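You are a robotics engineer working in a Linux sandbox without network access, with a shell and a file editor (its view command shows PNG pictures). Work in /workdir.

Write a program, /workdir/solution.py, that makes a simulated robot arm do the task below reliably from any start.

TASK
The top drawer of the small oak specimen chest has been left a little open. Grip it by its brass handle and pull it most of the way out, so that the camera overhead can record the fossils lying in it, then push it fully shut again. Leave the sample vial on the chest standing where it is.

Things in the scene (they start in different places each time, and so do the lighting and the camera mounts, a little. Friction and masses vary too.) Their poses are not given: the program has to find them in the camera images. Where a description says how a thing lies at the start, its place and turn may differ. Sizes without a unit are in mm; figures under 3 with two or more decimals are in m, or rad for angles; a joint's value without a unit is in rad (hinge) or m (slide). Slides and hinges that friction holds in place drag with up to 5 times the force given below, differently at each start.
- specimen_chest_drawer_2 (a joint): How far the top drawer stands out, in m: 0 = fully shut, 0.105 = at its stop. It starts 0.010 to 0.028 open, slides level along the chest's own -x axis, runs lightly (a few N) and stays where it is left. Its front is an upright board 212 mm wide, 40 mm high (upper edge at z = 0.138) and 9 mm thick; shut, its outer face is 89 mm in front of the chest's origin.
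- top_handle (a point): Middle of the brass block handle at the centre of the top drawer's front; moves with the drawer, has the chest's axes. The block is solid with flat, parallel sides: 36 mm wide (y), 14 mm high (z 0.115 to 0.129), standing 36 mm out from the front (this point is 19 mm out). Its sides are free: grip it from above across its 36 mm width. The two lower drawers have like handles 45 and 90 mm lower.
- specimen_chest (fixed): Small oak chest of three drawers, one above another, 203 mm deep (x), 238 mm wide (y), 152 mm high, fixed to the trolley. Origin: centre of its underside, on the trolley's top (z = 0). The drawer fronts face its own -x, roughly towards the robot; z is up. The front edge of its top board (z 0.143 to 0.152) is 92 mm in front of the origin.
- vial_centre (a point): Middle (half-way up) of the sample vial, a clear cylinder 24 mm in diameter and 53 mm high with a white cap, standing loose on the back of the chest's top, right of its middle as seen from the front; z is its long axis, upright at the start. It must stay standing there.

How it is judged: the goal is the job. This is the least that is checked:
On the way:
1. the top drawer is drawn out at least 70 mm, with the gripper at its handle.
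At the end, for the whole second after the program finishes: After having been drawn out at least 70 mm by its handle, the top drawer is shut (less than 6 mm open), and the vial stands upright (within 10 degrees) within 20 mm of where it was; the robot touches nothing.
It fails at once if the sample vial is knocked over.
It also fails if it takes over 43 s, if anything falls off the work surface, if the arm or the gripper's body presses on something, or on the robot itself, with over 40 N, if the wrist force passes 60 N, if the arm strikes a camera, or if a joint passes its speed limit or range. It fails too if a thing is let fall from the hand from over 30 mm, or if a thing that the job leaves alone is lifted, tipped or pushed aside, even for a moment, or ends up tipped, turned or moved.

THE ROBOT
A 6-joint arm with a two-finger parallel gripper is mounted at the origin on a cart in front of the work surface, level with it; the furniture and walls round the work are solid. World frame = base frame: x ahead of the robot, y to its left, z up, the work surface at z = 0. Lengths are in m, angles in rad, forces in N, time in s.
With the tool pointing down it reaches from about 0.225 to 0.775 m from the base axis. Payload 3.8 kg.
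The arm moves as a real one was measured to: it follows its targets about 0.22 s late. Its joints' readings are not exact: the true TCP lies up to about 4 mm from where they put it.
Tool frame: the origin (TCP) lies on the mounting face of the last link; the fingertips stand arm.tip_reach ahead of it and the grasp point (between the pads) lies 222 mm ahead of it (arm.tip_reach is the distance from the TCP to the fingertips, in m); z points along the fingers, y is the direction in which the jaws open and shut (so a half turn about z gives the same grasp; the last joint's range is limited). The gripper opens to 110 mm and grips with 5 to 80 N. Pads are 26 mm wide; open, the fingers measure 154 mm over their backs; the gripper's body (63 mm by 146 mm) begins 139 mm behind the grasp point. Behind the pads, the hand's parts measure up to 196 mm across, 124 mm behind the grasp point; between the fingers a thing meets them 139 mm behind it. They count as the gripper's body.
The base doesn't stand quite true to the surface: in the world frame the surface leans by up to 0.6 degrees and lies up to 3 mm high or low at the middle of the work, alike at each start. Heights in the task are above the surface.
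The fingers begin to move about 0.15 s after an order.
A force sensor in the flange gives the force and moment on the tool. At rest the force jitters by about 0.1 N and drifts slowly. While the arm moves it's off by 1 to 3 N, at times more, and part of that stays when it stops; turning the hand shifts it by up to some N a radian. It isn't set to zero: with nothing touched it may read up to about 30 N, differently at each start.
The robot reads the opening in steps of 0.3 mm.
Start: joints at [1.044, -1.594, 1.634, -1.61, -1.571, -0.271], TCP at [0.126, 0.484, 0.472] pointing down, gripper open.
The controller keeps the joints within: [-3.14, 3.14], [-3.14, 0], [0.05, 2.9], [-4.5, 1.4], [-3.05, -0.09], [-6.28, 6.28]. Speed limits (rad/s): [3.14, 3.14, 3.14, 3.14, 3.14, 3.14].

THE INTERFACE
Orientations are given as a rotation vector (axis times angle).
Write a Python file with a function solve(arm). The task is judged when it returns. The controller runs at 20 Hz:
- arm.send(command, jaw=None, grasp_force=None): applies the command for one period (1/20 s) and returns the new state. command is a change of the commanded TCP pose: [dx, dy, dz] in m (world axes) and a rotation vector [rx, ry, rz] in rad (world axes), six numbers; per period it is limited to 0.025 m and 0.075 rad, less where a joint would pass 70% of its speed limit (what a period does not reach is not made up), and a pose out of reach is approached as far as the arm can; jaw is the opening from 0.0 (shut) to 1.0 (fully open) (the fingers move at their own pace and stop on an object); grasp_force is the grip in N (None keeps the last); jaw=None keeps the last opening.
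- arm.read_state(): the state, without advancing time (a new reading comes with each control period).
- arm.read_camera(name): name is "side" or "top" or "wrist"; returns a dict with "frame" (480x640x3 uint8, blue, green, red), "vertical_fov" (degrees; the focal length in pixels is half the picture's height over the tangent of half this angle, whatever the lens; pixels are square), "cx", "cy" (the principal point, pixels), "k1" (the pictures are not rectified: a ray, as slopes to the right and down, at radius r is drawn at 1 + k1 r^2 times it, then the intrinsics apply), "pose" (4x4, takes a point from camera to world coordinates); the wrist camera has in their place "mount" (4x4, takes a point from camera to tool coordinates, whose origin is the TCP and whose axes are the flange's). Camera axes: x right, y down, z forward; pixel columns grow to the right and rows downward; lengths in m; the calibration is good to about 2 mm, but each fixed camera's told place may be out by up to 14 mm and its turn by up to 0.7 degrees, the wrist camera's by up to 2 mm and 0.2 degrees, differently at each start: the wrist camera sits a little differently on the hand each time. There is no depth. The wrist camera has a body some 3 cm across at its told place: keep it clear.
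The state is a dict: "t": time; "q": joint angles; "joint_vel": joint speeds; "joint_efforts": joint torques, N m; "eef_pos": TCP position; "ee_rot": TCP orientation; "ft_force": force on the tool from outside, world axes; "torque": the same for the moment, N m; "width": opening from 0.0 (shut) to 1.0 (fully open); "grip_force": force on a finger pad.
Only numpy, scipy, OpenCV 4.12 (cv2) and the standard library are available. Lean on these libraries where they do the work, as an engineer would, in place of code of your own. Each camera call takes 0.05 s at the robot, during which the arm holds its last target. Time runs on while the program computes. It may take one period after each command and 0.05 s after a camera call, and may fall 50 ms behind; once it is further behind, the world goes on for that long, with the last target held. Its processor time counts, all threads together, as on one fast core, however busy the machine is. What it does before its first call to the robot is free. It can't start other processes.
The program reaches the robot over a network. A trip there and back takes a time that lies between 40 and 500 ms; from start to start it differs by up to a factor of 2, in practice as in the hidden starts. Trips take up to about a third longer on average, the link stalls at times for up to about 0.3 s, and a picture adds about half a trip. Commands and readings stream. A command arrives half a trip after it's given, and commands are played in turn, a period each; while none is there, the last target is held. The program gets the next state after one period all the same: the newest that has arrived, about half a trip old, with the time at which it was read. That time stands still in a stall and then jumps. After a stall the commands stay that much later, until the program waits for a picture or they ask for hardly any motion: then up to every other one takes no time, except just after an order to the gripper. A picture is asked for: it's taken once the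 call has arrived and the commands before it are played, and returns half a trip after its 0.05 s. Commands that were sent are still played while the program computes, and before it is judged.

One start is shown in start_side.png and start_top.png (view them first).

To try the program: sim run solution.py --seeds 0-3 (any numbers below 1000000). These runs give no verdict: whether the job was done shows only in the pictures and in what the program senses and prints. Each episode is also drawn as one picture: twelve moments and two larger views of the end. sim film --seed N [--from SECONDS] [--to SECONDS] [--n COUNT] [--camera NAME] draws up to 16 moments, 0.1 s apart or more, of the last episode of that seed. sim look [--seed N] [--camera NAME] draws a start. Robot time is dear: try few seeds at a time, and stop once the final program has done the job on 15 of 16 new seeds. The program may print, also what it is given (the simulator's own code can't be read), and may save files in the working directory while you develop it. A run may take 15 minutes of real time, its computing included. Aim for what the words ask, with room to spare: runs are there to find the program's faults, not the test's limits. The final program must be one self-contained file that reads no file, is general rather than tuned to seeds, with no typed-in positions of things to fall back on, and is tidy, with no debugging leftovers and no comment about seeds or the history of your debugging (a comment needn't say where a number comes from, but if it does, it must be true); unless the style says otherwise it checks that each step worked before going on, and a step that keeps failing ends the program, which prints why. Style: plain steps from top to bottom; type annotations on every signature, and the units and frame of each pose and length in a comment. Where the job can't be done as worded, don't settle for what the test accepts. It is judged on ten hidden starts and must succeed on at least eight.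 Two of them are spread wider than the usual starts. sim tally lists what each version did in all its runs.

View /workdir/start_side.png

View /workdir/start_top.png

```bash
cd /workdir; ls -la; sim --help; sim run --help; sim look --help; nproc
```

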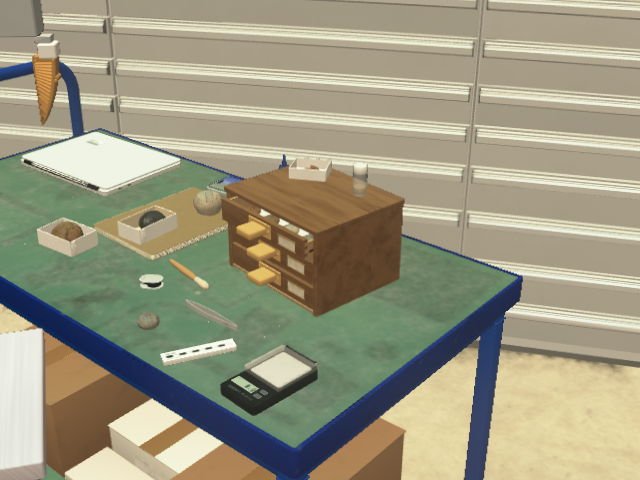

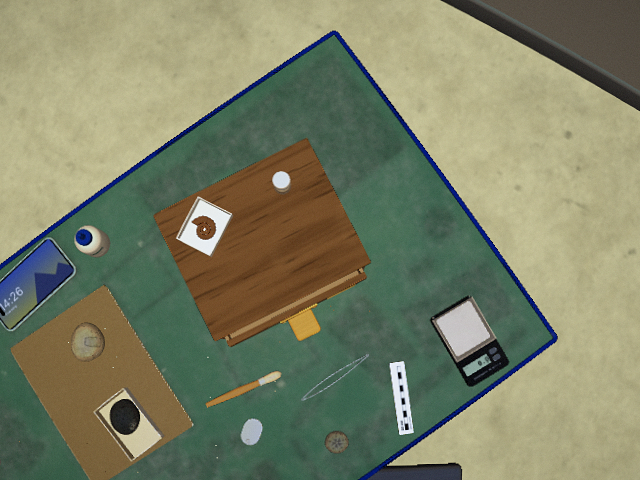

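```text
total 840
drwxr-xr-x  3 agent agent   4096 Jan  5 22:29 .
drwxr-xr-x 23 root  root    4096 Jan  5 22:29 ..
drwxr-xr-x  2 agent agent   4096 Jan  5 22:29 pics
-rw-r--r--  1 agent agent 348785 Jan  1  1970 start_side.png
-rw-r--r--  1 agent agent 495491 Jan  1  1970 start_top.png
usage: sim [-h] {run,look,film,tally} ...

positional arguments:
  {run,look,film,tally}

options:
  -h, --help            show this help message and exit
usage: sim run [-h] [--seeds SEEDS] [--film] program

positional arguments:
  program

options:
  -h, --help     show this help message and exit
  --seeds SEEDS
  --film
usage: sim look [-h] [--seed SEED] [--camera CAMERA]

options:
  -h, --help       show this help message and exit
  --seed SEED
  --camera CAMERA
4
```

```bash
cd /workdir; for s in 1 2 3 4 5 6 7 8; do sim look --seed $s --camera top; done; sim look --seed 1 --camera wrist; ls pics; sim tally; python3 -c "import cv2,scipy;print(cv2.__version__)"
```

```text
picture: /workdir/pics/look_1.png
picture: /workdir/pics/look_2.png
picture: /workdir/pics/look_3.png
picture: /workdir/pics/look_4.png
picture: /workdir/pics/look_5.png
picture: /workdir/pics/look_6.png
picture: /workdir/pics/look_7.png
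picture: /workdir/pics/look_8.png
picture: /workdir/pics/look_9.png
look_1.png
look_2.png
look_3.png
look_4.png
look_5.png
look_6.png
look_7.png
look_8.png
look_9.png
no runs yet
4.12.0
```

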